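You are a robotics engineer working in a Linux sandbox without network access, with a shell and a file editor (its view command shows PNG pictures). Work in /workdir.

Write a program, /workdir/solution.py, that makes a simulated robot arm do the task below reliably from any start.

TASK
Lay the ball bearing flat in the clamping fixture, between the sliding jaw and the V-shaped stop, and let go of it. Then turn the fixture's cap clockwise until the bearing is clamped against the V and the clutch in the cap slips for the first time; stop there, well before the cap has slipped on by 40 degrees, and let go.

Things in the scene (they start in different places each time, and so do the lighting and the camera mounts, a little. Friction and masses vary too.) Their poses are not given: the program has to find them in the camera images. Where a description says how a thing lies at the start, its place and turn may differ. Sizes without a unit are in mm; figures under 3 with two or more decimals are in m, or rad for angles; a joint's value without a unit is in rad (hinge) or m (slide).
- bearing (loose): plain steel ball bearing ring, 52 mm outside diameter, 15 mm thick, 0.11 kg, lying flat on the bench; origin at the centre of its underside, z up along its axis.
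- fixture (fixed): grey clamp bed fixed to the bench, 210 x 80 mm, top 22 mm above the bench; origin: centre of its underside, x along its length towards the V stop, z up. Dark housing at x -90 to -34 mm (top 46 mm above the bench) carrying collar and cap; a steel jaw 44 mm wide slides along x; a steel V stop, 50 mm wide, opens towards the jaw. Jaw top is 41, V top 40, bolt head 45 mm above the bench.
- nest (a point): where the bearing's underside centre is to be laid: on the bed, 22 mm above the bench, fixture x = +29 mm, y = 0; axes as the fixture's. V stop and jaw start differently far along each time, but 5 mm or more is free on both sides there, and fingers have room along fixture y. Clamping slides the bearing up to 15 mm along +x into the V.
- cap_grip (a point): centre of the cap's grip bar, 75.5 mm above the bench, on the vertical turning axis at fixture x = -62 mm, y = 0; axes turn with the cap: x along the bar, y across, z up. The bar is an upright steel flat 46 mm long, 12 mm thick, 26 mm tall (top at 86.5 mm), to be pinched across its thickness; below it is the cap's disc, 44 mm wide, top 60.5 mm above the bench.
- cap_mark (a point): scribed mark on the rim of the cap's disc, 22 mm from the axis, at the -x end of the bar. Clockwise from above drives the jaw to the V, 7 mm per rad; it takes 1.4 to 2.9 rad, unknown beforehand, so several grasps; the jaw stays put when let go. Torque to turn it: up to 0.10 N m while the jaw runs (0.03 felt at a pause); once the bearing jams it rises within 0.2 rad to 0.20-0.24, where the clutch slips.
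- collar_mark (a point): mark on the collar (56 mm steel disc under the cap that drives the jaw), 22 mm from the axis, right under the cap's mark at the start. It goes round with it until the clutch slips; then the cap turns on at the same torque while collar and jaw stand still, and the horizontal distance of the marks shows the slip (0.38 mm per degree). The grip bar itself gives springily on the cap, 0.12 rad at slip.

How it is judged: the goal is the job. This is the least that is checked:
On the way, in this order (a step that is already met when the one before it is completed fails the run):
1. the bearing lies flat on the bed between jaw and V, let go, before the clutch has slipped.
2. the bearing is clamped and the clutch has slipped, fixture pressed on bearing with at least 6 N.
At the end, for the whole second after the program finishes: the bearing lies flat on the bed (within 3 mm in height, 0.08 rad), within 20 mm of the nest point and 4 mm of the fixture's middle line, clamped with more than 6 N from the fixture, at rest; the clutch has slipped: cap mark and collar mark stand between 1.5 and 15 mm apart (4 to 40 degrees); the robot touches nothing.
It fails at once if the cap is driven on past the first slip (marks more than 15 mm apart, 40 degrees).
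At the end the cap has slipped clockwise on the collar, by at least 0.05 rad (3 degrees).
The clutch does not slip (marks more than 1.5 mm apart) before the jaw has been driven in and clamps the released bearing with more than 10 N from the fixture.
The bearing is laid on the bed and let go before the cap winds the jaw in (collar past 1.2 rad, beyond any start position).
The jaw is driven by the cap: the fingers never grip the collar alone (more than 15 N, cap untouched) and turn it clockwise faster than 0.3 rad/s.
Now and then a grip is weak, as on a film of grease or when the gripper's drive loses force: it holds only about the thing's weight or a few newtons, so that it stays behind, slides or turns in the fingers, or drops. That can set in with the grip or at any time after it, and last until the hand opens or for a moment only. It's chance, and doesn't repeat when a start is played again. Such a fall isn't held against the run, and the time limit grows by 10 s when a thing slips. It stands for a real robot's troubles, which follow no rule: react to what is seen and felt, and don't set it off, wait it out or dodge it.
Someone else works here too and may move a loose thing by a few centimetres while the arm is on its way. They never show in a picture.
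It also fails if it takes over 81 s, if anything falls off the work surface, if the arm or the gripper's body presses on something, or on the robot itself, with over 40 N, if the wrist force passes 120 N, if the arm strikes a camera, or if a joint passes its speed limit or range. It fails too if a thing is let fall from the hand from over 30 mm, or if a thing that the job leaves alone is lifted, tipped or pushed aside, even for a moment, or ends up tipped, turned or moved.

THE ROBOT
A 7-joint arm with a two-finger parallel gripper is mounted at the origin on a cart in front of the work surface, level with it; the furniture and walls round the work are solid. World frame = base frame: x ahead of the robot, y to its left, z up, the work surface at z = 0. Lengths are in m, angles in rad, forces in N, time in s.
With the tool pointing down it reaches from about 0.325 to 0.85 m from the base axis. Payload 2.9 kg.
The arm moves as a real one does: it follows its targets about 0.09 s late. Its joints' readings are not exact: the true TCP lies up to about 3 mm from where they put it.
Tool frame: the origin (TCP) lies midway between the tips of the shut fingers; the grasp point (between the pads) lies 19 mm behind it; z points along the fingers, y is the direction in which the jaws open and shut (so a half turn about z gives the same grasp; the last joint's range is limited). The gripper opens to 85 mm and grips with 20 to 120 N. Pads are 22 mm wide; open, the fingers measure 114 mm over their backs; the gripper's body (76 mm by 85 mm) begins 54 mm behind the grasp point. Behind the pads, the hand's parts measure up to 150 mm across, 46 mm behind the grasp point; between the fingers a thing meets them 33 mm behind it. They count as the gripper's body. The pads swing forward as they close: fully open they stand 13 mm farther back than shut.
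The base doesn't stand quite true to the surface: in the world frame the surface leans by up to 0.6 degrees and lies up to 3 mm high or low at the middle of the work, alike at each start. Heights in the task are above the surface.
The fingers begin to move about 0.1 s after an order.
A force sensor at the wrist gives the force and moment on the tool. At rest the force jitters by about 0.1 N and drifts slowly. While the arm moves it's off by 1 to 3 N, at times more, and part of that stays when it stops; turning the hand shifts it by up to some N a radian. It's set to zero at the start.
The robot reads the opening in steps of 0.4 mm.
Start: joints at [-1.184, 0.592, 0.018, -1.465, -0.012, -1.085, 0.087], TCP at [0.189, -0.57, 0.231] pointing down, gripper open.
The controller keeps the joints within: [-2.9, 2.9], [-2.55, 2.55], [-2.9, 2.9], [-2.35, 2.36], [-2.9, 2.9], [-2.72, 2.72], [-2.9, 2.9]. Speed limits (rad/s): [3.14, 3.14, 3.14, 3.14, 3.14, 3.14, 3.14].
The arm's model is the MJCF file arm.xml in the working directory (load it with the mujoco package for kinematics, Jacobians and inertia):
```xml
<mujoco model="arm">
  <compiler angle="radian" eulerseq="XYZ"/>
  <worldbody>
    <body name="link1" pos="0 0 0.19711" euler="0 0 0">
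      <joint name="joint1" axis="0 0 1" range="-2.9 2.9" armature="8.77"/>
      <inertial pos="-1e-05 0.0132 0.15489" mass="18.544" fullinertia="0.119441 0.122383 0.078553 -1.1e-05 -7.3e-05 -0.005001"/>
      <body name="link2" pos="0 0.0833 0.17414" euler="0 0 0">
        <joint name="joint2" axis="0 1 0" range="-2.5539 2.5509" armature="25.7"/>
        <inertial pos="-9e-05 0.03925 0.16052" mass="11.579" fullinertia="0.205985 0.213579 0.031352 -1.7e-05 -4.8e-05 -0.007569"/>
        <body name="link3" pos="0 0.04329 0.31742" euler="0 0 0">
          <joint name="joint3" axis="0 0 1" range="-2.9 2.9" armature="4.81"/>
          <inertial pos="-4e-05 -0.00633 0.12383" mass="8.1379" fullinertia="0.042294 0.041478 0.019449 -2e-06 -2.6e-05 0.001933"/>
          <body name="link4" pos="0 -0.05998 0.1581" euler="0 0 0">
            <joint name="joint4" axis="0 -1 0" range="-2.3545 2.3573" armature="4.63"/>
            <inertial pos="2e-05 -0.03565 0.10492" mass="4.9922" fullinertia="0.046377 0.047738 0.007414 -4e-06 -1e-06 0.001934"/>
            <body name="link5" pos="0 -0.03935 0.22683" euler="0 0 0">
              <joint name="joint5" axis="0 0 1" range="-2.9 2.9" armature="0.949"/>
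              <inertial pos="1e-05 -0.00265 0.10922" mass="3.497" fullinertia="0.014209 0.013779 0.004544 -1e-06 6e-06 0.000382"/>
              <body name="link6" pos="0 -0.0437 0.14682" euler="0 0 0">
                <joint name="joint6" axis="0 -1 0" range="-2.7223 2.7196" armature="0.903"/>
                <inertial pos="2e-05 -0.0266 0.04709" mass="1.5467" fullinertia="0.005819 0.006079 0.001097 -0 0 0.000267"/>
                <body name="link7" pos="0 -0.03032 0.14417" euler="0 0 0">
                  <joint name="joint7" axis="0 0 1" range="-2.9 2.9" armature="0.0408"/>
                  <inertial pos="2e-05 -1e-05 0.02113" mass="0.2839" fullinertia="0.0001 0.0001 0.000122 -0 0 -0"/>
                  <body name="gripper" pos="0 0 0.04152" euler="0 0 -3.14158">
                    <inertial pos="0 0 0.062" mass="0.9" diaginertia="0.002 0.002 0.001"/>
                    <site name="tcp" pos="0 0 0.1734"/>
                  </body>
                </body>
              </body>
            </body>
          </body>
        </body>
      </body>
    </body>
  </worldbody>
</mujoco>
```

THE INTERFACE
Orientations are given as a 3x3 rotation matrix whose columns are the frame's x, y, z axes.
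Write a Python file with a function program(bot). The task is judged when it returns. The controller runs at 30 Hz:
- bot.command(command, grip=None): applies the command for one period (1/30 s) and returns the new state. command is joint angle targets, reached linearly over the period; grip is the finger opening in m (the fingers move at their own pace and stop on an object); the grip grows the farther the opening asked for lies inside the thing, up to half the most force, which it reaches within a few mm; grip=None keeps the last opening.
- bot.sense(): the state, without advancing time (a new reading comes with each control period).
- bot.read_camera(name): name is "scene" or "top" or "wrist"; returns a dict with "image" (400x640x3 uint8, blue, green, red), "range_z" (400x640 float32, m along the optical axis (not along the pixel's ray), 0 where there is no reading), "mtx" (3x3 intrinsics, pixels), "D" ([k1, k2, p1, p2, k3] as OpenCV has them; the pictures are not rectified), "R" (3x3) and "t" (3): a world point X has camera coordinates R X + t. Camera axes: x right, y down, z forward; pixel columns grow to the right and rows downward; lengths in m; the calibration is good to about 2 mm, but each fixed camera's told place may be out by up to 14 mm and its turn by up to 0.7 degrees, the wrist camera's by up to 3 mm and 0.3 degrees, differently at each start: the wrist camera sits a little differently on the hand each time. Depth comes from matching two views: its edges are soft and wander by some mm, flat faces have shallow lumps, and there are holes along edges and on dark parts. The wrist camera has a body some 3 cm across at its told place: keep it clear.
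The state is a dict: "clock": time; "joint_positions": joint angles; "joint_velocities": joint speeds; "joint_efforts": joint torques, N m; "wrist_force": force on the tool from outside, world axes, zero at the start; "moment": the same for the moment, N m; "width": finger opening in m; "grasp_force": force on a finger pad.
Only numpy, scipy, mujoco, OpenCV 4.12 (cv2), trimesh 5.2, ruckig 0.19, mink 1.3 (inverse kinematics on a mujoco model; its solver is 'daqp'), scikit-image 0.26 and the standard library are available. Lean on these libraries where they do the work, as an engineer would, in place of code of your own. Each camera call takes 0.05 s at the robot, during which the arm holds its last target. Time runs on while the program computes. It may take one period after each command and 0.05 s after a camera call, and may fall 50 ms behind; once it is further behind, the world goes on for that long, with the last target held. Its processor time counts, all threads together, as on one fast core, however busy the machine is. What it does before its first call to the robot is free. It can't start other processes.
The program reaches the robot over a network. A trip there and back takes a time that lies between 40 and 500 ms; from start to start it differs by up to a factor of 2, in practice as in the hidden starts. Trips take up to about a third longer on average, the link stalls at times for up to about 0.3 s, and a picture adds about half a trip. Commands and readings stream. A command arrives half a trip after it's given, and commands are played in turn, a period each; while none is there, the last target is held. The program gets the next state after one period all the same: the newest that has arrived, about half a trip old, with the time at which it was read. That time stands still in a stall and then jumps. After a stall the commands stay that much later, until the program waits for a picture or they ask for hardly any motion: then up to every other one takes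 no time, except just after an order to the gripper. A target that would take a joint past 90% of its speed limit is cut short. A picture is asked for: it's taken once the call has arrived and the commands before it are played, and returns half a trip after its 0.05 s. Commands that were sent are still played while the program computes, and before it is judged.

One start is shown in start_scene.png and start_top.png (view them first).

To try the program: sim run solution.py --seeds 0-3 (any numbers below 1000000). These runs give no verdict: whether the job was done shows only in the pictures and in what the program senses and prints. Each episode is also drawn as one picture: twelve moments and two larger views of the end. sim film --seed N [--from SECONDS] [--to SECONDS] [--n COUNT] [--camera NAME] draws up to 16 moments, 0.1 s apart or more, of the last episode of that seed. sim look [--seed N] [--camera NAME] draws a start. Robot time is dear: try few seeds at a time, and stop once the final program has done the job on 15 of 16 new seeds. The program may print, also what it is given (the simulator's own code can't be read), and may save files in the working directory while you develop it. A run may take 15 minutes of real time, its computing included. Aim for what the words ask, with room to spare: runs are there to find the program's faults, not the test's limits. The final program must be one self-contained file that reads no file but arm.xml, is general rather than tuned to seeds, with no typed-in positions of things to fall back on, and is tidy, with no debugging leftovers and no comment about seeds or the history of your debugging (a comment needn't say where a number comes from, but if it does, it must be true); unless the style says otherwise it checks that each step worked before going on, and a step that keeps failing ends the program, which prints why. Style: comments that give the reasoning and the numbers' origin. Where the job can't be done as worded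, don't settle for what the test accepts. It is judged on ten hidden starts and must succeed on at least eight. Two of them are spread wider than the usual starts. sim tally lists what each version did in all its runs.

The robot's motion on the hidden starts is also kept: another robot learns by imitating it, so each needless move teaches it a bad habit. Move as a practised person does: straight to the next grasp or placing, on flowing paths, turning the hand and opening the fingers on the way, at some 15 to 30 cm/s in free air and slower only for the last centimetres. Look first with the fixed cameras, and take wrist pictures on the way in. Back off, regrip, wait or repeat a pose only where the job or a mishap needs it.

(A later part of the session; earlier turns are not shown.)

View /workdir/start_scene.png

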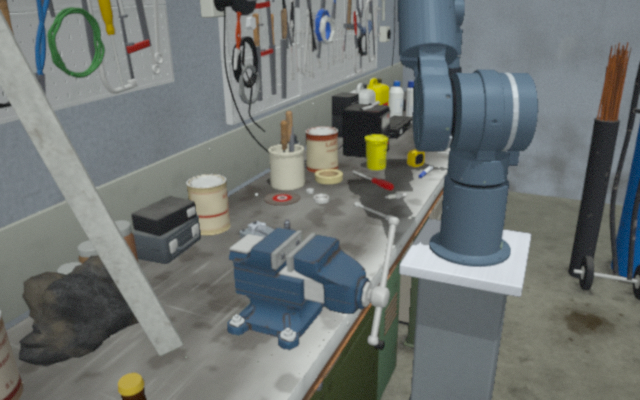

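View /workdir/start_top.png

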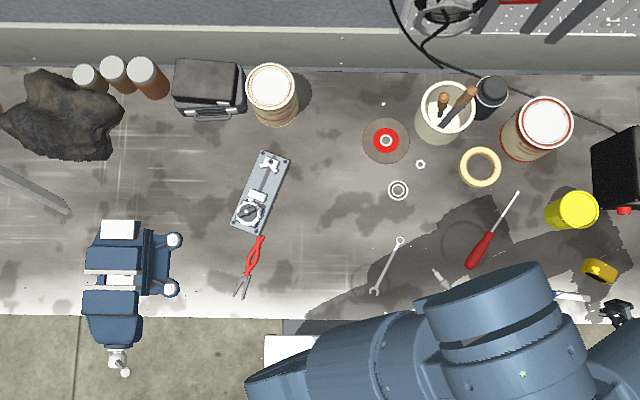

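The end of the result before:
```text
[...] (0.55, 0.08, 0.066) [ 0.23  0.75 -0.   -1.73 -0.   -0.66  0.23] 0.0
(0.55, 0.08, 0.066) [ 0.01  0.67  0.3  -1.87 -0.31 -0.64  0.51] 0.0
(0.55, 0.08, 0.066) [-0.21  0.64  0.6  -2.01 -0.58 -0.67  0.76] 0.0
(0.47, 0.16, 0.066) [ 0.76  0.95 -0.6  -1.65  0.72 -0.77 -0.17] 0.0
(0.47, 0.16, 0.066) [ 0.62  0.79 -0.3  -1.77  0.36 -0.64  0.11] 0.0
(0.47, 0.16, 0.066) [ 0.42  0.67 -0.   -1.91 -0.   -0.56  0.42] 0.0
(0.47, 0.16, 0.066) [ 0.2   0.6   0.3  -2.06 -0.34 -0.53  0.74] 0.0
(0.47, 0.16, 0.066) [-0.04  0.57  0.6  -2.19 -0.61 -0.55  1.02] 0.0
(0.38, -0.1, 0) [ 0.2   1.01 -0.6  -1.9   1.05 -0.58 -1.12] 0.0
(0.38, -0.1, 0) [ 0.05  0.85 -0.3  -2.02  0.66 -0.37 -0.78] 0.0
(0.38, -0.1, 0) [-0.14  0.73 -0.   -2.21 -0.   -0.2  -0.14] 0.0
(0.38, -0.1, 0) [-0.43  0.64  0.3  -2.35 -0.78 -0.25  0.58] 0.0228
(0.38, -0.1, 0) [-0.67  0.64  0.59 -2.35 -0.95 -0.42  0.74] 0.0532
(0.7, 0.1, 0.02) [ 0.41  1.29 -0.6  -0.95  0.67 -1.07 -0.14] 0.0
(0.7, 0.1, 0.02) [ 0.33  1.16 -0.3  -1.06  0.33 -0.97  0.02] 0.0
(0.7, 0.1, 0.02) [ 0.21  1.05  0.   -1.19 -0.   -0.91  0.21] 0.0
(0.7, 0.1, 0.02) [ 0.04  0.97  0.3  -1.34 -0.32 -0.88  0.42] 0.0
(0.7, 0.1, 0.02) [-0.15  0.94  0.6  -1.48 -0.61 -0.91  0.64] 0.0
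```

```bash
cd /workdir; cat > solution.py <<'E'
"""Lay a ball bearing in a clamping fixture and wind the cap until its clutch slips.

The top camera gives rough places for bearing and fixture. Each is then measured with the wrist
camera on the way in; as that camera rides on the hand, the arm's own position error drops out.
The cap is turned by feel: the rise in torque marks the jam, and the hand goes a fixed angle on.

The tool always points down, so a pose is (x, y, z, heading), the heading being that of the tool's
x axis, on which side the wrist camera sits. Clockwise from above is a falling heading.
Units are m, rad, N and s.
"""
from collections import deque, namedtuple

import cv2
import mink
import mujoco
import numpy as np
from ruckig import InputParameter, OutputParameter, Ruckig, Trajectory
from scipy.ndimage import distance_transform_edt
from scipy.optimize import least_squares

cv2.setNumThreads(1)  # all threads' time is charged to the robot's clock
DT = 1 / 30

# Sizes from the task description; heights are above the bench, x is along the fixture.
RING_RADIUS, RING_THICKNESS = 0.026, 0.015
BED_HALF, BED_TOP, JAW_TOP = (0.105, 0.040), 0.022, 0.041
NEST_X, CAP_X = 0.029, -0.062
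BAR_HALF, BAR_TOP, DISC_TOP = (0.023, 0.006), 0.0865, 0.0605
BAR_GIVE = 0.12  # the bar's springy twist at the slip torque
# Not in the description: measured in wrist pictures.
BORE_RADIUS, BOSS_RADIUS, COLLAR_TOP = 0.0125, 0.008, 0.055

FREE_SPEED, NEAR_SPEED, TOUCH_SPEED = 0.28, 0.06, 0.015
HAND_TURN_SPEED = 2.0  # about two thirds of the last joint's limit
WRIST_LIMIT = 2.85     # the last joint's range, less a margin
TRAVEL_HEIGHT = 0.105  # fingertips, and a bearing between them, pass 18 mm over the bar
CAP_LOOK_HEIGHT = 0.120

RING_OPENING = 0.072   # 10 mm a side: twice what camera mount and tracking can add up to
RING_RELEASE = 0.066
BAR_OPENING = 0.036
SQUEEZE = 0.007        # asking this far inside a thing gives the full grip
FIRM_GRIP = 15.0       # a sound grip is 20 N or more, a weak one a few N

JAM_TORQUE = 0.155     # midway between running (up to 0.10) and slipping (0.20 and up)
WIND_SPEED = 0.9
WIND_UP = 0.10         # from JAM_TORQUE to the slip: half of the 0.2 rad rise
SLIP_AIM = np.radians(14)
SLIP_ENOUGH = np.radians(7)  # the 4 degrees asked for, plus the error of reading the marks
MOST_WINDING = 3.7     # 2.9 rad to the jam at most; the rest is wind-up and slip

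Ring = namedtuple("Ring", "centre top tilt")  # top: world z of its upper face's centre
Bar = namedtuple("Bar", "centre angle")


class Failure(Exception):
    """A step cannot be completed; the text says why."""


# ---------------------------------------------------------------- geometry

def wrap(angle, period=2 * np.pi):
    return (angle + period / 2) % period - period / 2


def rotation(angle):
    c, s = np.cos(angle), np.sin(angle)
    return np.array([[c, -s], [s, c]])


def to_local(points, frame):
    """World xy in a planar frame (x, y, yaw)."""
    return (points[..., :2] - frame[:2]) @ rotation(frame[2])


def on_fixture(fixture, x):
    """World xy of a point on the fixture's middle line."""
    return fixture[:2] + rotation(fixture[2])[:, 0] * x


def plane_z(plane, xy):
    """A plane is (a, b, c) with z = a x + b y + c."""
    return xy[..., :2] @ plane[:2] + plane[2]


def raised(plane, height):
    return plane + [0, 0, height]


def fit_plane(points, tolerances, plane=None):
    """Least squares, narrowing in on the points near the plane so far."""
    if plane is None:
        plane = np.array([0, 0, np.median(points[:, 2])])
    for tolerance in tolerances:
        near = points[abs(plane_z(plane, points) - points[:, 2]) < tolerance].astype(float)
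        if len(near) < 30:
            return None
        plane = np.linalg.lstsq(np.c_[near[:, :2], np.ones(len(near))], near[:, 2], rcond=None)[0]
    return plane


def box_distance(xy, half):
    """Signed distance to a rectangle about the origin."""
    d = abs(xy) - half
    return np.linalg.norm(np.maximum(d, 0), axis=-1) + np.minimum(d.max(-1), 0)


def square_grid(half, cell):
    n = round(half / cell)
    steps = np.arange(-n, n + 1) * cell
    return np.stack(np.meshgrid(steps, steps, indexing="ij"), -1)


def fill_holes(values, known):
    return values[tuple(distance_transform_edt(~known, return_distances=False, return_indices=True))]


# ---------------------------------------------------------------- pictures

class Picture:
    """One camera reading, as world points, with the bench's plane as that camera sees it."""

    rays = {}

    def __init__(self, name, reading):
        self.mtx, self.D, self.R, self.t = (reading[k] for k in ("mtx", "D", "R", "t"))
        self.grey = cv2.cvtColor(reading["image"], cv2.COLOR_BGR2GRAY).astype(np.float32)
        self.depth = reading["range_z"]
        if name not in self.rays:
            x, y = cv2.initInverseRectificationMap(self.mtx, self.D, None, np.eye(3),
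                                                   self.depth.shape[::-1], cv2.CV_32FC1)
            self.rays[name] = np.dstack([x, y, np.ones_like(x)])
        self.eye = -self.R.T @ self.t
        self.xyz = cv2.transform(self.rays[name] * self.depth[..., None], np.c_[self.R.T, self.eye])
        self.valid = self.depth > 0
        # The told camera pose can put the bench some 15 mm off z = 0.
        sample = self.xyz[::6, ::6][self.valid[::6, ::6]]
        self.bench = fit_plane(sample[abs(sample[:, 2]) < 0.03], (0.012, 0.006, 0.003))
        if self.bench is None:
            raise Failure(f"the {name} camera does not see the bench")

    def points(self, below=np.inf):
        """World points lower than `below`, without the smear that surrounds anything higher."""
        high = ((self.xyz[..., 2] > below) & self.valid).astype(np.uint8)
        return self.xyz[self.valid & (cv2.dilate(high, np.ones((17, 17), np.uint8)) == 0)]

    def rectify(self, layer, plane, centre, half, cell, interpolation=cv2.INTER_NEAREST):
        """Sample an image layer where the points of square_grid(half, cell) on a plane appear."""
        n = round(half / cell)
        corner = np.asarray(centre) - n * cell
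        grid_to_world = np.array([[0, cell, corner[0]], [cell, 0, corner[1]],
                                  [cell * plane[1], cell * plane[0], plane_z(plane, corner)]])
        grid_to_camera = self.R @ grid_to_world + np.outer(self.t, [0, 0, 1])
        maps = cv2.initUndistortRectifyMap(self.mtx, self.D, np.linalg.inv(grid_to_camera),
                                           np.eye(3), (2 * n + 1, 2 * n + 1), cv2.CV_32FC1)
        return cv2.remap(layer, *maps, interpolation, borderValue=np.nan)

    def outline(self, plane, centre, half, cell):
        """World xy along the rim of the largest flat face that lies in a plane.

        The rim is where rays begin to pass through the plane. An edge against something higher
        is only that thing's shadow, so fingers or a held part in the way do no harm.
        """
        over = np.where(self.valid, self.xyz[..., 2] - plane_z(plane, self.xyz), -np.inf)
        over = self.rectify(over.astype(np.float32), plane, centre, half, cell)
        over = fill_holes(over, ~np.isinf(over))
        # 2.5 mm is well above the lumps in the wrist camera's depth.
        face = cv2.morphologyEx((abs(over) < 0.0025).astype(np.uint8), cv2.MORPH_OPEN, np.ones((3, 3)))
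        count, labels, stats, _ = cv2.connectedComponentsWithStats(face)
        if count < 2:
            return np.empty((0, 2))
        face = labels == 1 + stats[1:, cv2.CC_STAT_AREA].argmax()
        through = cv2.dilate((over < -0.0025).astype(np.uint8), np.ones((3, 3))) > 0
        return square_grid(half, cell)[face & through] + centre


def height_map(points, bench, centre, half, cell):
    """Mean height above the bench in each cell of square_grid(half, cell), and where it is known."""
    n = round(half / cell)
    cells = np.round((points[:, :2] - centre) / cell).astype(int) + n
    inside = ((cells >= 0) & (cells <= 2 * n)).all(1)
    shape = (2 * n + 1, 2 * n + 1)
    index = np.ravel_multi_index(cells[inside].T, shape)
    heights = points[inside, 2] - plane_z(bench, points[inside])
    count = np.bincount(index, minlength=np.prod(shape)).reshape(shape)
    total = np.bincount(index, heights, np.prod(shape)).reshape(shape)
    return (total / np.maximum(count, 1)).astype(np.float32), count > 0


def fit_outline(rim, distance, guess):
    """Parameters that put the rim on a shape, or None if most of the rim is not on it.

    Soft depth edges shrink a face alike on all sides, so an inset is fitted along with them.
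    """
    if len(rim) < 40:
        return None
    x = np.r_[guess, 0.0]
    for loss, scale in (("soft_l1", 0.002), ("cauchy", 0.001)):
        fit = least_squares(lambda p: distance(rim, p[:-1]) + p[-1], x, loss=loss, f_scale=scale,
                            x_scale="jac", ftol=1e-3)
        x = fit.x
    return x[:-1] if np.median(abs(fit.fun)) < 0.0015 and abs(x[-1]) < 0.004 else None


# ---------------------------------------------------------------- top camera: rough places

REACH_CENTRE, REACH_HALF = np.array([0.55, 0.0]), 0.48  # a square round the arm's reach ahead


def spot_fixture(top):
    """Rough (x, y, yaw) of the fixture, by matching its relief against the bench's."""
    cell, half = 0.006, 0.126
    heights = fill_holes(*height_map(top.points(), top.bench, REACH_CENTRE, REACH_HALF, cell))
    places = square_grid(REACH_HALF - half, cell) + REACH_CENTRE
    grid = square_grid(half, cell)

    def match(yaw):
        xy = to_local(grid, np.array([0, 0, yaw]))
        relief = np.zeros(grid.shape[:2], np.float32)
        # Bed, jaw, V stop, housing, and cap with bar as one block: the depth is too soft for more.
        for x, size, height in ((0, BED_HALF, BED_TOP), (-0.015, (0.012, 0.022), JAW_TOP),
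                                (0.075, (0.012, 0.022), JAW_TOP), (CAP_X, (0.028, 0.028), 0.046),
                                (CAP_X, (0.021, 0.021), 0.068)):
            relief[box_distance(xy - [x, 0], size) < 0] = height
        # Only a narrow border counts, as tall things may stand close by.
        mask = (box_distance(xy, BED_HALF) < 0.012).astype(np.float32)
        misfit = cv2.matchTemplate(heights, cv2.GaussianBlur(relief, (0, 0), 1), cv2.TM_SQDIFF, mask=mask)
        best = np.unravel_index(misfit.argmin(), misfit.shape)
        return np.sqrt(misfit[best] / mask.sum()), *places[best], yaw

    rough = min(map(match, np.radians(np.arange(-180, 180, 15))))
    misfit, *fixture = min(map(match, rough[-1] + np.radians(np.arange(-9, 10, 3))))
    if misfit > 0.012:  # the fixture fits to about 5 mm rms, other things to 15 mm
        raise Failure("the top camera does not show the fixture")
    return np.array(fixture)


def spot_bearing(top):
    """Rough xy of the bearing or None. Too low for this camera's depth, it is found by its look."""
    cell, half = 0.002, 0.032
    view = top.rectify(top.grey, raised(top.bench, RING_THICKNESS), REACH_CENTRE, REACH_HALF, cell,
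                       cv2.INTER_LINEAR)
    # Two bright races with a dark seal between them.
    pattern = np.interp(np.linalg.norm(square_grid(half, cell), axis=-1),
                        [0.0115, 0.0135, 0.0155, 0.0175, 0.020, 0.022, 0.025, 0.027],
                        [0, 1, 1, 0, 0, 1, 1, 0]).astype(np.float32)
    score = cv2.matchTemplate(np.nan_to_num(view), pattern, cv2.TM_CCOEFF_NORMED)
    best = np.unravel_index(score.argmax(), score.shape)
    if score[best] < 0.5:  # the bearing scores about 0.8, other things up to 0.4
        return None
    return square_grid(REACH_HALF - half, cell)[best] + REACH_CENTRE


def tall_things(top):
    """Points on things that stand higher than the fixture: too high for the wrist camera's checks."""
    smooth = cv2.morphologyEx(top.depth, cv2.MORPH_GRADIENT, np.ones((3, 3))) < 0.04
    points = top.xyz[top.valid & smooth]
    points[:, 2] -= plane_z(top.bench, points)
    return points[(points[:, 2] > 0.095) & (points[:, 2] < 0.3)]  # above that is the arm itself


# ---------------------------------------------------------------- wrist camera: exact places

def measure_ring(picture, centre, plane):
    """The bearing whose upper face is near a given centre and plane, or None."""
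    points = picture.points()
    points = points[(abs(points[:, :2] - centre) < 0.04).all(1)]
    radius = np.linalg.norm(points[:, :2] - centre, axis=1)
    plane = fit_plane(points[(radius > BORE_RADIUS + 0.003) & (radius < RING_RADIUS - 0.003)],
                      (0.008, 0.003, 0.0015), plane)
    if plane is None:
        return None
    rim = picture.outline(plane, centre, 0.036, 0.0006)
    middle, half_width = (RING_RADIUS + BORE_RADIUS) / 2, (RING_RADIUS - BORE_RADIUS) / 2
    centre = fit_outline(rim, lambda xy, c: abs(np.linalg.norm(xy - c, axis=1) - middle) - half_width,
                         centre)
    return None if centre is None else Ring(centre, plane_z(plane, centre), plane[:2])


def find_ring(picture, near, reach, below):
    """Search round a place for the bearing, at any height and also leaning on something."""
    cell = 0.002
    heights, known = height_map(picture.points(below), picture.bench, near, reach + 0.034, cell)
    if not known.any():
        return None
    heights = fill_holes(heights, known)
    grid = square_grid(0.034, cell)
    radius = np.linalg.norm(grid, axis=-1)

    def mean(layer, where, weight=1.0):
        return cv2.matchTemplate(layer, (where * weight / where.sum()).astype(np.float32), cv2.TM_CCORR)

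    # At every place: is there a plane annulus that stands above its bore and its surroundings?
    face = (radius > BORE_RADIUS + 0.003) & (radius < RING_RADIUS - 0.003)
    spread = np.mean(grid[face] ** 2)
    level = mean(heights, face)
    slope = np.dstack([mean(heights, face, grid[..., k]) for k in (0, 1)]) / spread
    rough = np.sqrt(abs(mean(heights ** 2, face) - level ** 2 - spread * (slope ** 2).sum(-1)))
    bore = level - mean(heights, radius < BORE_RADIUS - 0.005)
    outside = level - mean(heights, (radius > RING_RADIUS + 0.003) & (radius < 0.034))
    score = np.minimum(bore, 0.010) + np.minimum(outside, 0.010) - 3 * rough
    score[(bore < 0.004) | (mean(known.astype(np.float32), face) < 0.6)] = -1
    best = np.unravel_index(score.argmax(), score.shape)
    if score[best] < 0.004:
        return None
    centre = (np.array(best) - score.shape[0] // 2) * cell + near
    plane = picture.bench + np.r_[slope[best], level[best] - slope[best] @ centre]
    return measure_ring(picture, centre, plane)


def measure_fixture(picture, fixture):
    """(x, y, yaw) of the fixture from the long sides and the V end of its bed, or None."""
    rim = picture.outline(raised(picture.bench, BED_TOP), on_fixture(fixture, 0.05), 0.11, 0.001)
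    fixture = fit_outline(rim, lambda xy, f: box_distance(to_local(xy, f), BED_HALF), fixture)
    if fixture is None:
        return None
    x, y = to_local(rim, fixture).T
    end_seen = np.count_nonzero((abs(x - BED_HALF[0]) < 0.005) & (abs(y) < 0.03)) > 25
    return fixture if end_seen else None


def measure_bar(picture, centre):
    """Centre and direction (up to a half turn) of the grip bar near a place, or None."""
    rim = picture.outline(raised(picture.bench, BAR_TOP), centre, 0.036, 0.0005)
    if len(rim) < 40:
        return None
    along = np.linalg.eigh(np.cov(rim.T))[1][:, 1]

    def distance(xy, frame):
        xy = to_local(xy, frame)
        return np.minimum(box_distance(xy, BAR_HALF), np.linalg.norm(xy, axis=1) - BOSS_RADIUS)

    frame = fit_outline(rim, distance, np.r_[rim.mean(0), np.arctan2(along[1], along[0])])
    return None if frame is None else Bar(frame[:2], frame[2])


def read_slip(picture, centre, mark_angle):
    """Angle by which the collar's mark lags the cap's, or None if it cannot be seen."""
    towards_camera = picture.eye[:2] - centre
    if towards_camera @ rotation(mark_angle)[:, 0] < 0:  # the bar hides the far side
        return None
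    cell, half = 0.0003, 0.030
    view = picture.rectify(picture.grey, raised(picture.bench, COLLAR_TOP), centre, half, cell,
                           cv2.INTER_LINEAR)
    lags = np.radians(np.arange(-20, 60, 0.5))
    # The mark is a thin black line across the collar's rim, which shows from 22 to 28 mm out.
    radii = np.linspace(0.023, 0.026, 7)[:, None] / cell
    rows, columns = (round(half / cell) + radii * f(mark_angle + lags) for f in (np.cos, np.sin))
    profile = cv2.remap(view, columns.astype(np.float32), rows.astype(np.float32), cv2.INTER_LINEAR)
    # In logarithms its contrast is the same in light and in shadow.
    profile = np.log(profile.mean(0, keepdims=True) + 5)
    darkness = cv2.morphologyEx(profile, cv2.MORPH_BLACKHAT, np.ones((1, 15)))[0]
    return lags[darkness.argmax()] if darkness.max() > 0.4 else None


def pad_setback(opening):
    """How far the fingertips stand behind the TCP: they swing on an arc, 13 mm at full opening."""
    return 0.013 * (opening / 0.085) ** 2.6


def best_heading(tcp, obstacles, preferred):
    """The heading nearest the preferred one at which the open hand comes down clear of everything."""
    # Footprints (centre, half size) and undersides above the TCP of fingers, links, body, camera.
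    finger = RING_OPENING / 2 + 0.0145
    parts = (((0, 0), (0.011, finger), 0.0), ((0, 0), (0.020, finger + 0.008), 0.030),
             ((0, 0), (0.020, 0.075), 0.050), ((0, 0), (0.043, 0.043), 0.070),
             ((0.075, 0.012), (0.020, 0.020), 0.120))
    obstacles = obstacles[np.linalg.norm(obstacles[:, :2] - tcp[:2], axis=1) < 0.12]

    def merit(heading):
        xy = to_local(obstacles, np.r_[tcp[:2], heading]) * [1, -1]  # tool y is to the right
        gaps = [box_distance(xy[obstacles[:, 2] > tcp[2] + underside - 0.005] - centre, half)
                for centre, half, underside in parts]
        # Room beyond 10 mm is worth nothing; a radian of turning is worth 4 mm.
        return np.concatenate(gaps).min(initial=0.010) - 0.004 * abs(heading - preferred)

    return max(preferred + np.radians(np.arange(-100, 101, 10)), key=merit)


# ---------------------------------------------------------------- the arm

class Arm:
    """Streams tool poses to the robot."""

    def __init__(self, bot):
        model = mujoco.MjModel.from_xml_path("arm.xml")
        self.target, self.actual = mink.Configuration(model), mink.Configuration(model)
        self.tool_task = mink.FrameTask("tcp", "site", position_cost=1.0, orientation_cost=1.0)
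        # Joints 3 and 5 stay at zero. The arm is then planar, and the last joint alone turns the hand.
        self.posture_task = mink.PostureTask(model, cost=[0, 0, 0.03, 0, 0.03, 0, 0], gain=0.03)
        self.posture_task.set_target(np.zeros(7))
        self.limits = [mink.ConfigurationLimit(model, min_distance_from_limits=0.02)]
        self.bot = bot
        self.state = bot.sense()
        self.recent = deque([self.state], maxlen=5)
        self.target.update(self.state["joint_positions"])
        self.pose = np.zeros(4)
        self.pose = self.measured_pose()
        self.velocity = np.zeros(4)

    def measured_pose(self):
        self.actual.update(self.state["joint_positions"])
        frame = self.actual.get_transform_frame_to_world("tcp", "site").as_matrix()
        heading = np.arctan2(frame[1, 0], frame[0, 0])
        return np.r_[frame[:3, 3], self.pose[3] + wrap(heading - self.pose[3])]

    def felt(self, key, count=5):
        """A reading averaged over the last few control periods."""
        return np.mean([state[key] for state in list(self.recent)[-count:]], axis=0)

    def heading_range(self, xy):
        """Lowest and highest heading the last joint allows with the hand over a place."""
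        # In the planar arm, heading = joint 1 - joint 7, and joint 1 follows the hand's azimuth.
        swing = np.arctan2(xy[1], xy[0]) - np.arctan2(self.pose[1], self.pose[0])
        middle = self.pose[3] + self.target.q[6] + swing
        return middle - WRIST_LIMIT, middle + WRIST_LIMIT

    def step(self, pose, grip=None):
        c, s = np.cos(pose[3]), np.sin(pose[3])
        down = mink.SO3.from_matrix(np.array([[c, s, 0], [s, -c, 0], [0, 0, -1.0]]))
        self.tool_task.set_target(mink.SE3.from_rotation_and_translation(down, pose[:3]))
        for _ in range(2):
            speeds = mink.solve_ik(self.target, [self.tool_task, self.posture_task], DT, "daqp",
                                   damping=1e-6, limits=self.limits)
            self.target.integrate_inplace(speeds, DT)
        if np.linalg.norm(self.tool_task.compute_error(self.target)[:3]) > 0.005:
            raise Failure("the work is out of the arm's reach")
        self.velocity, self.pose = (pose - self.pose) / DT, np.array(pose)
        self.state = self.bot.command(self.target.q, grip)
        self.recent.append(self.state)

    def move(self, *legs, grip=None, until=None):
        """Go through legs of (pose, speed); returns True if `until` cut the move short.

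        Each leg starts as the one before begins to brake and the two add up, which rounds the
        corners and keeps the hand moving.
        """
        plan, origin, last, start = [], self.pose.copy(), self.pose, 0.0
        for pose, speed in legs:
            change = np.asarray(pose) - last
            seconds = max(np.linalg.norm(change[:3]) / speed, abs(change[3]) / HAND_TURN_SPEED, 1e-3)
            # Progress is counted in seconds at full speed; that speed is reached in 0.35 s.
            limits, profile = InputParameter(1), Trajectory(1)
            limits.target_position = [seconds]
            limits.max_velocity, limits.max_acceleration, limits.max_jerk = [1.0], [4.0], [40.0]
            Ruckig(1).calculate(limits, profile)
            plan.append((start, profile, change / seconds))
            start += profile.duration - min(0.35, profile.duration / 2)
            last = np.asarray(pose)
        end = max(start + profile.duration for start, profile, _ in plan)
        for t in np.arange(DT, end + DT, DT):
            self.step(origin + sum(rate * profile.at_time(np.clip(t - start, 0, profile.duration))[0][0]
                                   for start, profile, rate in plan), grip)
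            if until and until():
                return True
        return False

    def brake(self):
        velocity = self.velocity
        for share in np.linspace(1, 0, 8)[1:]:
            self.step(self.pose + share * velocity * DT)

    def hold(self, seconds, grip=None, until=None):
        for _ in range(round(seconds / DT)):
            self.step(self.pose, grip)
            if until and until():
                return True
        return False

    def lower(self, *legs, grip=None, force=5.0):
        """Move down until something pushes back (the sensor errs by up to 3 N while moving)."""
        free = self.felt("wrist_force")[2]
        touched = self.move(*legs, grip=grip, until=lambda: self.felt("wrist_force", 2)[2] - free > force)
        if touched:  # the target runs ahead of the arm: take it back to where the touch was felt
            self.step(np.r_[self.pose[:2], max(self.pose[2], self.measured_pose()[2]), self.pose[3]])
        return touched

    def grips(self, thickness, slack):
        return abs(self.state["width"] - thickness) < slack and self.felt("grasp_force", 3) > FIRM_GRIP

    def open(self, opening):
        if not self.hold(1.5, opening, until=lambda: self.state["width"] > opening - 0.008):
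            raise Failure("the fingers do not open")

    def look(self, name="wrist"):
        picture = Picture(name, self.bot.read_camera(name))
        self.state = self.bot.sense()
        return picture


# ---------------------------------------------------------------- the job

class Job:
    def __init__(self, bot):
        self.arm = Arm(bot)
        top = self.arm.look("top")
        self.fixture = spot_fixture(top)
        self.tall = tall_things(top)
        self.bearing = spot_bearing(top)  # where it was last known to be
        if self.bearing is None:
            raise Failure("the top camera does not show the bearing")
        self.home = self.arm.pose.copy()
        self.bench = np.zeros(3)

    def at(self, xy, height, heading=None):
        """The pose with the TCP at a height above the bench."""
        heading = self.arm.pose[3] if heading is None else heading
        return np.r_[xy[:2], plane_z(self.bench, xy) + height, heading]

    def look(self):
        picture = self.arm.look()
        self.bench = picture.bench
        return picture

    def below_hand(self):
        return self.arm.pose[2] - 0.008

    def fixture_heading(self):
        """The heading with the jaws across the fixture that is within the wrist's range."""
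        low, high = self.arm.heading_range(self.fixture[:2])
        return (low + high) / 2 + wrap(self.fixture[2] - (low + high) / 2, np.pi)

    # ---- bearing

    def sight_bearing(self, *legs):
        """Come over the place where the bearing should be, and find it."""
        arm = self.arm
        for search in range(3):
            heading = best_heading(np.r_[self.bearing, 0], self.tall, self.fixture_heading())
            arm.move(*legs, (self.at(self.bearing, TRAVEL_HEIGHT + 0.08 * (search == 1), heading),
                             FREE_SPEED), grip=RING_OPENING)
            legs = ()
            picture = self.look()
            ring = find_ring(picture, self.bearing, 0.08 + 0.12 * (search == 1), self.below_hand())
            if ring:
                return ring, picture
            if search == 1:  # not even in the wider view: clear the top camera's view and ask it
                arm.move((self.home, FREE_SPEED))
                self.bearing = spot_bearing(arm.look("top"))
                if self.bearing is None:
                    break
        raise Failure("the bearing is nowhere to be seen")

    def pick(self, ring, picture):
        """Pinch the bearing across its diameter; True if the grip is sound."""
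        arm = self.arm
        self.bearing = ring.centre
        # The fingertips stop 5 mm above its underside, as the camera's height may be 3 mm out.
        tcp = np.r_[ring.centre, ring.top - RING_THICKNESS + 0.005 - pad_setback(2 * RING_RADIUS)]
        points = picture.points(self.below_hand())[::3]
        other = ((points[:, 2] > plane_z(self.bench, points) + 0.003)
                 & (np.linalg.norm(points[:, :2] - ring.centre, axis=1) > RING_RADIUS + 0.005))
        preferred = arm.pose[3]
        if np.linalg.norm(ring.tilt) > 0.15:  # a leaning ring is pinched on its level diameter
            preferred += wrap(np.arctan2(ring.tilt[1], ring.tilt[0]) - preferred, np.pi)
        heading = best_heading(tcp, np.vstack([points[other], self.tall]), preferred)
        grasp = np.r_[tcp, np.clip(heading, *arm.heading_range(ring.centre))]
        # A large correction is made before the hand is down among other things.
        aside = np.linalg.norm(ring.centre - arm.pose[:2]) > 0.045 or abs(grasp[3] - arm.pose[3]) > 0.6
        legs = [(np.r_[grasp[:2], arm.pose[2] - 0.015, grasp[3]], FREE_SPEED)] if aside else []
        if arm.lower(*legs, (grasp + [0, 0, 0.022, 0], 0.2), (grasp, NEAR_SPEED), force=8.0):
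            print("a finger met something on the way down to the bearing")
            return False
        if arm.hold(1.0, 2 * RING_RADIUS - SQUEEZE, until=self.holds_bearing):
            return True
        print("no sound grip on the bearing")
        return False

    def holds_bearing(self):
        return self.arm.grips(2 * RING_RADIUS, 0.003)

    def lost_bearing(self):
        return self.arm.state["width"] < 2 * RING_RADIUS - 0.004

    def place(self, ring):
        """Carry the held bearing to the nest and set it down; False if it was lost on the way."""
        arm = self.arm
        in_hand = ring.top - arm.pose[2]
        over_nest = self.at(on_fixture(self.fixture, NEST_X), TRAVEL_HEIGHT, self.fixture_heading())
        if arm.move((self.at(arm.pose, TRAVEL_HEIGHT), FREE_SPEED), (over_nest, FREE_SPEED),
                    until=self.lost_bearing):
            self.bearing = arm.measured_pose()[:2]
            arm.brake()
            return False
        self.bearing = arm.pose[:2]
        for attempt in range(3):
            picture = self.look()
            hand = arm.measured_pose()
            fixture = measure_fixture(picture, self.fixture)
            held = measure_ring(picture, hand[:2], np.array([0, 0, hand[2] + in_hand]))
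            if self.lost_bearing():
                return False
            if fixture is not None:
                break
            # From higher up the view takes in more of the bed.
            arm.move((arm.pose + [0, 0, 0.03, 0], FREE_SPEED))
        else:
            raise Failure("the wrist camera cannot make out the fixture's bed")
        self.fixture = fixture
        nest = self.bearing = on_fixture(fixture, NEST_X)
        # Bearing and bed are seen in one picture, so the camera's mounting error cancels.
        offset = np.r_[held.centre, held.top] - hand[:3] if held else np.r_[0, 0, in_hand]
        down = self.at(nest - offset[:2], BED_TOP + RING_THICKNESS - offset[2], self.fixture_heading())
        up = np.array([0, 0, 1.0, 0])
        # Slowly from just above the jaw, and a little past the bed so that the touch is felt.
        touched = arm.lower((down + (JAW_TOP - BED_TOP + 0.008) * up, 0.2),
                            (down + 0.002 * up, NEAR_SPEED), (down - 0.003 * up, TOUCH_SPEED), force=4.0)
        if touched and arm.pose[2] > down[2] + 0.006:
            print("the bearing touched down early")
        return True

    def lay_bearing(self):
        """Bring the bearing into the nest; returns the picture that shows it lying there."""
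        arm = self.arm
        ring, picture = self.sight_bearing()
        for _ in range(5):
            if self.pick(ring, picture) and self.place(ring):
                arm.open(RING_RELEASE)
                # Halfway to the cap, one picture shows both the bearing and the bar.
                arm.move((self.at(arm.pose, TRAVEL_HEIGHT), FREE_SPEED),
                         (self.at(on_fixture(self.fixture, -0.025), CAP_LOOK_HEIGHT), FREE_SPEED))
                picture = self.look()
                ring = find_ring(picture, self.bearing, 0.08, self.below_hand())
                if ring is None:
                    ring, picture = self.sight_bearing()
            else:
                print("taking the bearing again")
                arm.open(RING_OPENING)
                ring, picture = self.sight_bearing((self.at(arm.pose, TRAVEL_HEIGHT), FREE_SPEED))
            if self.in_nest(ring):
                return picture
        raise Failure("the bearing could not be laid in the nest in five tries")

    def in_nest(self, ring):
        """Flat on the bed, and near enough to the middle line for the V to centre it."""
        x, y = to_local(ring.centre, self.fixture)
        height = ring.top - plane_z(self.bench, ring.centre) - RING_THICKNESS - BED_TOP
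        tilt = np.linalg.norm(ring.tilt - self.bench[:2])
        print(f"bearing {1000 * (x - NEST_X):+.1f} mm along and {1000 * y:+.1f} mm across from the nest, "
              f"{1000 * height:+.1f} mm above the bed, tilted {tilt:.3f} rad")
        return abs(x - NEST_X) < 0.02 and abs(y) < 0.008 and abs(height) < 0.003 and tilt < 0.08

    # ---- cap

    def sight_bar(self, picture, centre, angle):
        """The bar, its direction taken as the one nearest the expected angle, and the picture used."""
        for attempt in range(3):
            bar = measure_bar(picture, centre)
            if bar:
                return Bar(bar.centre, angle + wrap(bar.angle - angle, np.pi)), picture
            self.arm.move((self.at(centre, CAP_LOOK_HEIGHT + 0.02 * (attempt + 1)), FREE_SPEED))
            picture = self.look()
        raise Failure("the wrist camera cannot make out the cap's bar")

    def wind(self, stop, last_resort):
        """Pinch the bar and turn it clockwise to the heading `stop`, or if that is None, until the
        jam is felt and the clutch has slipped. Returns what ended the turn, and `stop`."""
        arm = self.arm
        thickness = 2 * BAR_HALF[1]
        arm.hold(0.2, thickness - SQUEEZE)
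        # The fingers are not on the bar yet: this is the sensor's zero at this pose.
        zero_force, zero_torque = arm.felt("wrist_force"), arm.felt("moment")[2]
        if not arm.hold(1.0, until=lambda: arm.grips(thickness, 0.006)):
            return "weak grip", stop
        snug = arm.state["width"]
        lowest = max(arm.heading_range(arm.pose)[0], last_resort)
        stop_known = stop is not None
        generator, now, ahead = Ruckig(1, DT), InputParameter(1), OutputParameter(1)
        now.current_position = [arm.pose[3]]
        now.max_velocity, now.max_acceleration, now.max_jerk = [WIND_SPEED], [6.0], [80.0]
        while True:
            heading = arm.measured_pose()[3]
            snug = min(snug, arm.state["width"])
            if not arm.grips(snug, 0.002):  # a weak grip lets the bar pry the fingers apart
                return "weak grip", stop
            torque = arm.felt("moment", 3)[2] - zero_torque
            if stop is None and torque > JAM_TORQUE:
                stop = heading - WIND_UP - SLIP_AIM
            elif stop is not None and not stop_known and torque < JAM_TORQUE - 0.03:
                stop = None  # a jam does not let up, so that was only a jolt
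            goal = lowest if stop is None else max(stop, lowest)
            if heading < goal + 0.02:
                return "slip" if goal == stop else "end of range", stop
            # Never far ahead of the last reading, so that a stall in the link cannot hide the jam.
            now.target_position = [max(goal, heading - 0.4)]
            generator.update(now, ahead)
            ahead.pass_to_input(now)
            # Yield to side forces, which brings the hand's axis onto the cap's.
            force = (arm.felt("wrist_force", 2) - zero_force)[:2]
            force *= max(0.0, 1 - 1.5 / max(np.linalg.norm(force), 1e-6))
            shift = np.clip(0.0002 * force, -0.005, 0.005) * DT
            arm.step(np.r_[arm.pose[:2] + shift, arm.pose[2], ahead.new_position[0]])

    def clamp(self, picture):
        """Wind the cap until the clutch has slipped, then let go."""
        arm = self.arm
        # The collar starts between 0 and 1.2 rad clockwise; that tells which end of the bar is +x.
        bar, picture = self.sight_bar(picture, on_fixture(self.fixture, CAP_X), self.fixture[2] - 0.6)
        first_angle = bar.angle
        stop = None  # as an angle of the bar
        for grasp in range(7):
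            # Of the grasps a half turn apart take the one with the most room to turn clockwise,
            # unless the nearest has room enough for all that can be left.
            low, high = arm.heading_range(bar.centre)
            heading = arm.pose[3] + wrap(bar.angle - arm.pose[3], np.pi)
            left = bar.angle - (first_angle - MOST_WINDING if stop is None else stop)
            if heading > high:
                heading -= np.pi
            elif heading - low < left and heading + np.pi < high:
                heading += np.pi
            half_turns = heading - bar.angle
            centre = bar.centre
            if grasp == 0 or abs(heading - arm.pose[3]) > 1:
                before = bar, arm.pose[3]
                arm.move((self.at(bar.centre, CAP_LOOK_HEIGHT, heading), FREE_SPEED), grip=BAR_OPENING)
                bar, picture = self.sight_bar(self.look(), bar.centre, bar.angle)
                print("slip at start", read_slip(picture, bar.centre, bar.angle + np.pi), bar, before)
                # The camera's mounting error turns with the hand, so two views separate it out.
                turn = rotation(arm.pose[3]) - rotation(before[1])
                self.mount_error = np.linalg.solve(turn.T @ turn + 0.1 * np.eye(2),
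                                                   turn.T @ (bar.centre - before[0].centre))
            centre = bar.centre - rotation(arm.pose[3]) @ self.mount_error
            # The fingertips stop 6 mm above the disc, well clear of the collar.
            pinch = self.at(centre, DISC_TOP + 0.006, min(bar.angle + half_turns, high))
            if arm.lower((pinch + [0, 0, 0.022, 0], 0.2), (pinch, NEAR_SPEED), force=8.0):
                outcome = "a finger meeting the cap"
            else:
                outcome, stop = self.wind(None if stop is None else stop + half_turns,
                                          first_angle - MOST_WINDING + half_turns)
                stop = None if stop is None else stop - half_turns
            arm.open(BAR_OPENING)
            arm.move((self.at(arm.pose, CAP_LOOK_HEIGHT), 0.2))
            bar, picture = self.sight_bar(self.look(), bar.centre, arm.pose[3] - half_turns)
            slip = read_slip(picture, bar.centre, bar.angle + np.pi)
            print(f"cap wound {first_angle - bar.angle:.2f} rad, stopped by: {outcome}; marks "
                  + ("out of sight" if slip is None else f"{np.degrees(slip):.0f} degrees apart"))
            if slip is None and stop is not None:  # go by feel
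                slip = SLIP_AIM - max(bar.angle - BAR_GIVE - stop, 0)
            if slip is not None and slip > SLIP_ENOUGH:
                return picture
            if outcome == "slip":  # the marks say otherwise
                stop = None
            if first_angle - bar.angle > MOST_WINDING - 0.2:
                raise Failure("the cap has gone its whole travel and the clutch has not slipped")
        raise Failure("the clutch had not slipped after seven grasps of the cap")

    def run(self):
        picture = self.clamp(self.lay_bearing())
        ring = find_ring(picture, on_fixture(self.fixture, NEST_X), 0.03, self.below_hand())
        if ring and not self.in_nest(ring):
            raise Failure("the bearing did not stay flat in the fixture as the jaw closed")


def program(bot):
    try:
        Job(bot).run()
        print("done: the bearing is clamped and the clutch has slipped")
    except Failure as failure:
        print(f"gave up: {failure}")
E
cat > dev/off1.py <<'E'
import glob,pickle,time,numpy as np
import solution as S
np.set_printoptions(precision=4,suppress=True)
def T(n,f,*a):
    t=time.process_time(); r=f(*a); print(f'  {n} [{(time.process_time()-t)*1000:.0f}ms]',r if not isinstance(r,S.Picture) else r.bench); return r
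for f in sorted(glob.glob('data/sv*')):
    d=pickle.load(open(f,'rb')); print(f,d['est'])
    top=T('top',S.Picture,'top',d['top']); F=T('fix',S.spot_fixture,top); b=T('bear',S.spot_bearing,top); print(len(S.tall_things(top)))
    for n in ['b12_0','b12','b05_0','b05']:
        p=T(n,S.Picture,'wrist',d[n][0]); T('ring',S.find_ring,p,b,.08,d[n][1][2]-.008)
    p=S.Picture('wrist',d['n11'][0]); F=T('fix',S.measure_fixture,p,F); print('  cap',S.on_fixture(F,S.CAP_X))
    for n in ['c14','c13r']:
        p=S.Picture('wrist',d[n][0]); bar=T('bar',S.measure_bar,p,S.on_fixture(F,S.CAP_X))
        a=F[2]-.6+S.wrap(bar.angle-F[2]+.6,np.pi); T('slip',S.read_slip,p,bar.centre,a+np.pi)
        X=p.points(); r=np.linalg.norm(X[:,:2]-bar.centre,axis=1); h=X[:,2]-S.plane_z(p.bench,X); print('  collar',np.percentile(h[(r>.0235)&(r<.026)],[25,50,75]),'top',np.median(h[r<.004]))
E
python -m dev.off1
```

```text
data/sv_0.500_0.066.pkl (array([0.5  , 0.066]), np.float64(0.34906585039886195), (np.float64(0.4860000000000002), np.float64(-0.06799999999999962)))
  top [56ms] [-0.008   0.0043 -0.0022]
  fix [117ms] [0.502  0.066  0.3665]
  bear [10ms] [ 0.486 -0.068]
45583
  b12_0 [52ms] [-0.0076 -0.0013  0.0059]
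  ring [42ms] Ring(centre=array([ 0.4913, -0.0829]), top=np.float64(0.01557979706302693), tilt=array([-0.0127, -0.0109]))
  b12 [3ms] [-0.0077 -0.0012  0.006 ]
  ring [35ms] Ring(centre=array([ 0.4913, -0.0829]), top=np.float64(0.015537243815137314), tilt=array([-0.0095, -0.0132]))
  b05_0 [3ms] [-0.0039 -0.0025  0.0041]
  ring [41ms] Ring(centre=array([ 0.4913, -0.0835]), top=np.float64(0.015628906806424467), tilt=array([-0.0234,  0.0033]))
  b05 [2ms] [-0.0045 -0.0025  0.0043]
  ring [35ms] Ring(centre=array([ 0.4912, -0.0836]), top=np.float64(0.015597353697881308), tilt=array([-0.0165, -0.0006]))
  fix [10ms] [0.5065 0.0509 0.3541]
  cap [0.4484 0.0294]
  bar [9ms] Bar(centre=array([0.4495, 0.0293]), angle=np.float64(2.963652288879504))
  slip [0ms] None
  collar [0.0531 0.192  0.1983] top 0.13874415871157467
  bar [38ms] Bar(centre=array([0.4505, 0.0256]), angle=np.float64(2.99177571072983))
  slip [1ms] 0.017453292519943295
  collar [0.0529 0.1406 0.1727] top 0.08640703491782566
data/sv_0.532_0.158.pkl (array([0.532, 0.158]), np.float64(0.08726646259971282), (np.float64(0.5180000000000002), np.float64(-0.2679999999999998)))
  top [15ms] [-0.0097 -0.0113  0.0078]
  fix [146ms] [0.532  0.156  0.0524]
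  bear [8ms] [ 0.518 -0.268]
43102
  b12_0 [3ms] [-0.0075  0.0016  0.0083]
  ring [35ms] Ring(centre=array([ 0.5037, -0.2323]), top=np.float64(0.017441985484010478), tilt=array([-0.0133, -0.0006]))
  b12 [3ms] [-0.0072  0.0014  0.0081]
  ring [40ms] Ring(centre=array([ 0.5037, -0.2321]), top=np.float64(0.017410758025570856), tilt=array([-0.0077, -0.0047]))
  b05_0 [3ms] [-0.0073  0.0018  0.0081]
  ring [37ms] Ring(centre=array([ 0.5038, -0.2324]), top=np.float64(0.017257918859840952), tilt=array([-0.0143, -0.0015]))
  b05 [3ms] [-0.007   0.0018  0.008 ]
  ring [41ms] Ring(centre=array([ 0.5038, -0.2324]), top=np.float64(0.017285606711802327), tilt=array([-0.0113, -0.0026]))
  fix [11ms] [0.5319 0.1649 0.0585]
  cap [0.47   0.1613]
  bar [9ms] Bar(centre=array([0.4711, 0.1599]), angle=np.float64(2.581297453265422))
  slip [0ms] None
  collar [0.0536 0.184  0.2103] top 0.0864551855032294
  bar [26ms] Bar(centre=array([0.4683, 0.1613]), angle=np.float64(2.5233793424079094))
  slip [1ms] 0.061086523819801536
  collar [0.0551 0.1619 0.1915] top 0.20372760148261676
data/sv_0.604_0.058.pkl (array([0.604, 0.058]), np.float64(-0.34906585039886906), (np.float64(0.42200000000000015), np.float64(-0.2699999999999998)))
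  top [14ms] [-0.0043 -0.0002  0.0063]
  fix [333ms] [ 0.604   0.06   -0.3142]
  bear [7ms] [ 0.422 -0.27 ]
43724
  b12_0 [3ms] [-0.0083 -0.0034  0.0041]
  ring [32ms] Ring(centre=array([ 0.4229, -0.2795]), top=np.float64(0.014861208892426992), tilt=array([-0.0081,  0.0038]))
  b12 [3ms] [-0.0087 -0.0036  0.0042]
  ring [31ms] Ring(centre=array([ 0.4229, -0.2798]), top=np.float64(0.014888815807573414), tilt=array([-0.0117,  0.0014]))
  b05_0 [3ms] [-0.0087 -0.0039  0.0045]
  ring [33ms] Ring(centre=array([ 0.4232, -0.2792]), top=np.float64(0.015294025237426206), tilt=array([-0.0119, -0.0095]))
  b05 [2ms] [-0.009  -0.004   0.0046]
  ring [35ms] Ring(centre=array([ 0.4234, -0.2796]), top=np.float64(0.015301094619980533), tilt=array([-0.0133,  0.0073]))
  fix [11ms] [ 0.5884  0.0554 -0.3354]
  cap [0.5298 0.0758]
  bar [8ms] Bar(centre=array([0.5308, 0.0745]), angle=np.float64(2.474027840814695))
  slip [0ms] None
  collar [0.0733 0.1921 0.2117] top 0.08698306171204376
  bar [32ms] Bar(centre=array([0.5335, 0.0733]), angle=np.float64(2.4622684603016367))
  slip [1ms] 0.017453292519943295
  collar [0.053  0.0547 0.1865] top 0.0872612874800888
```

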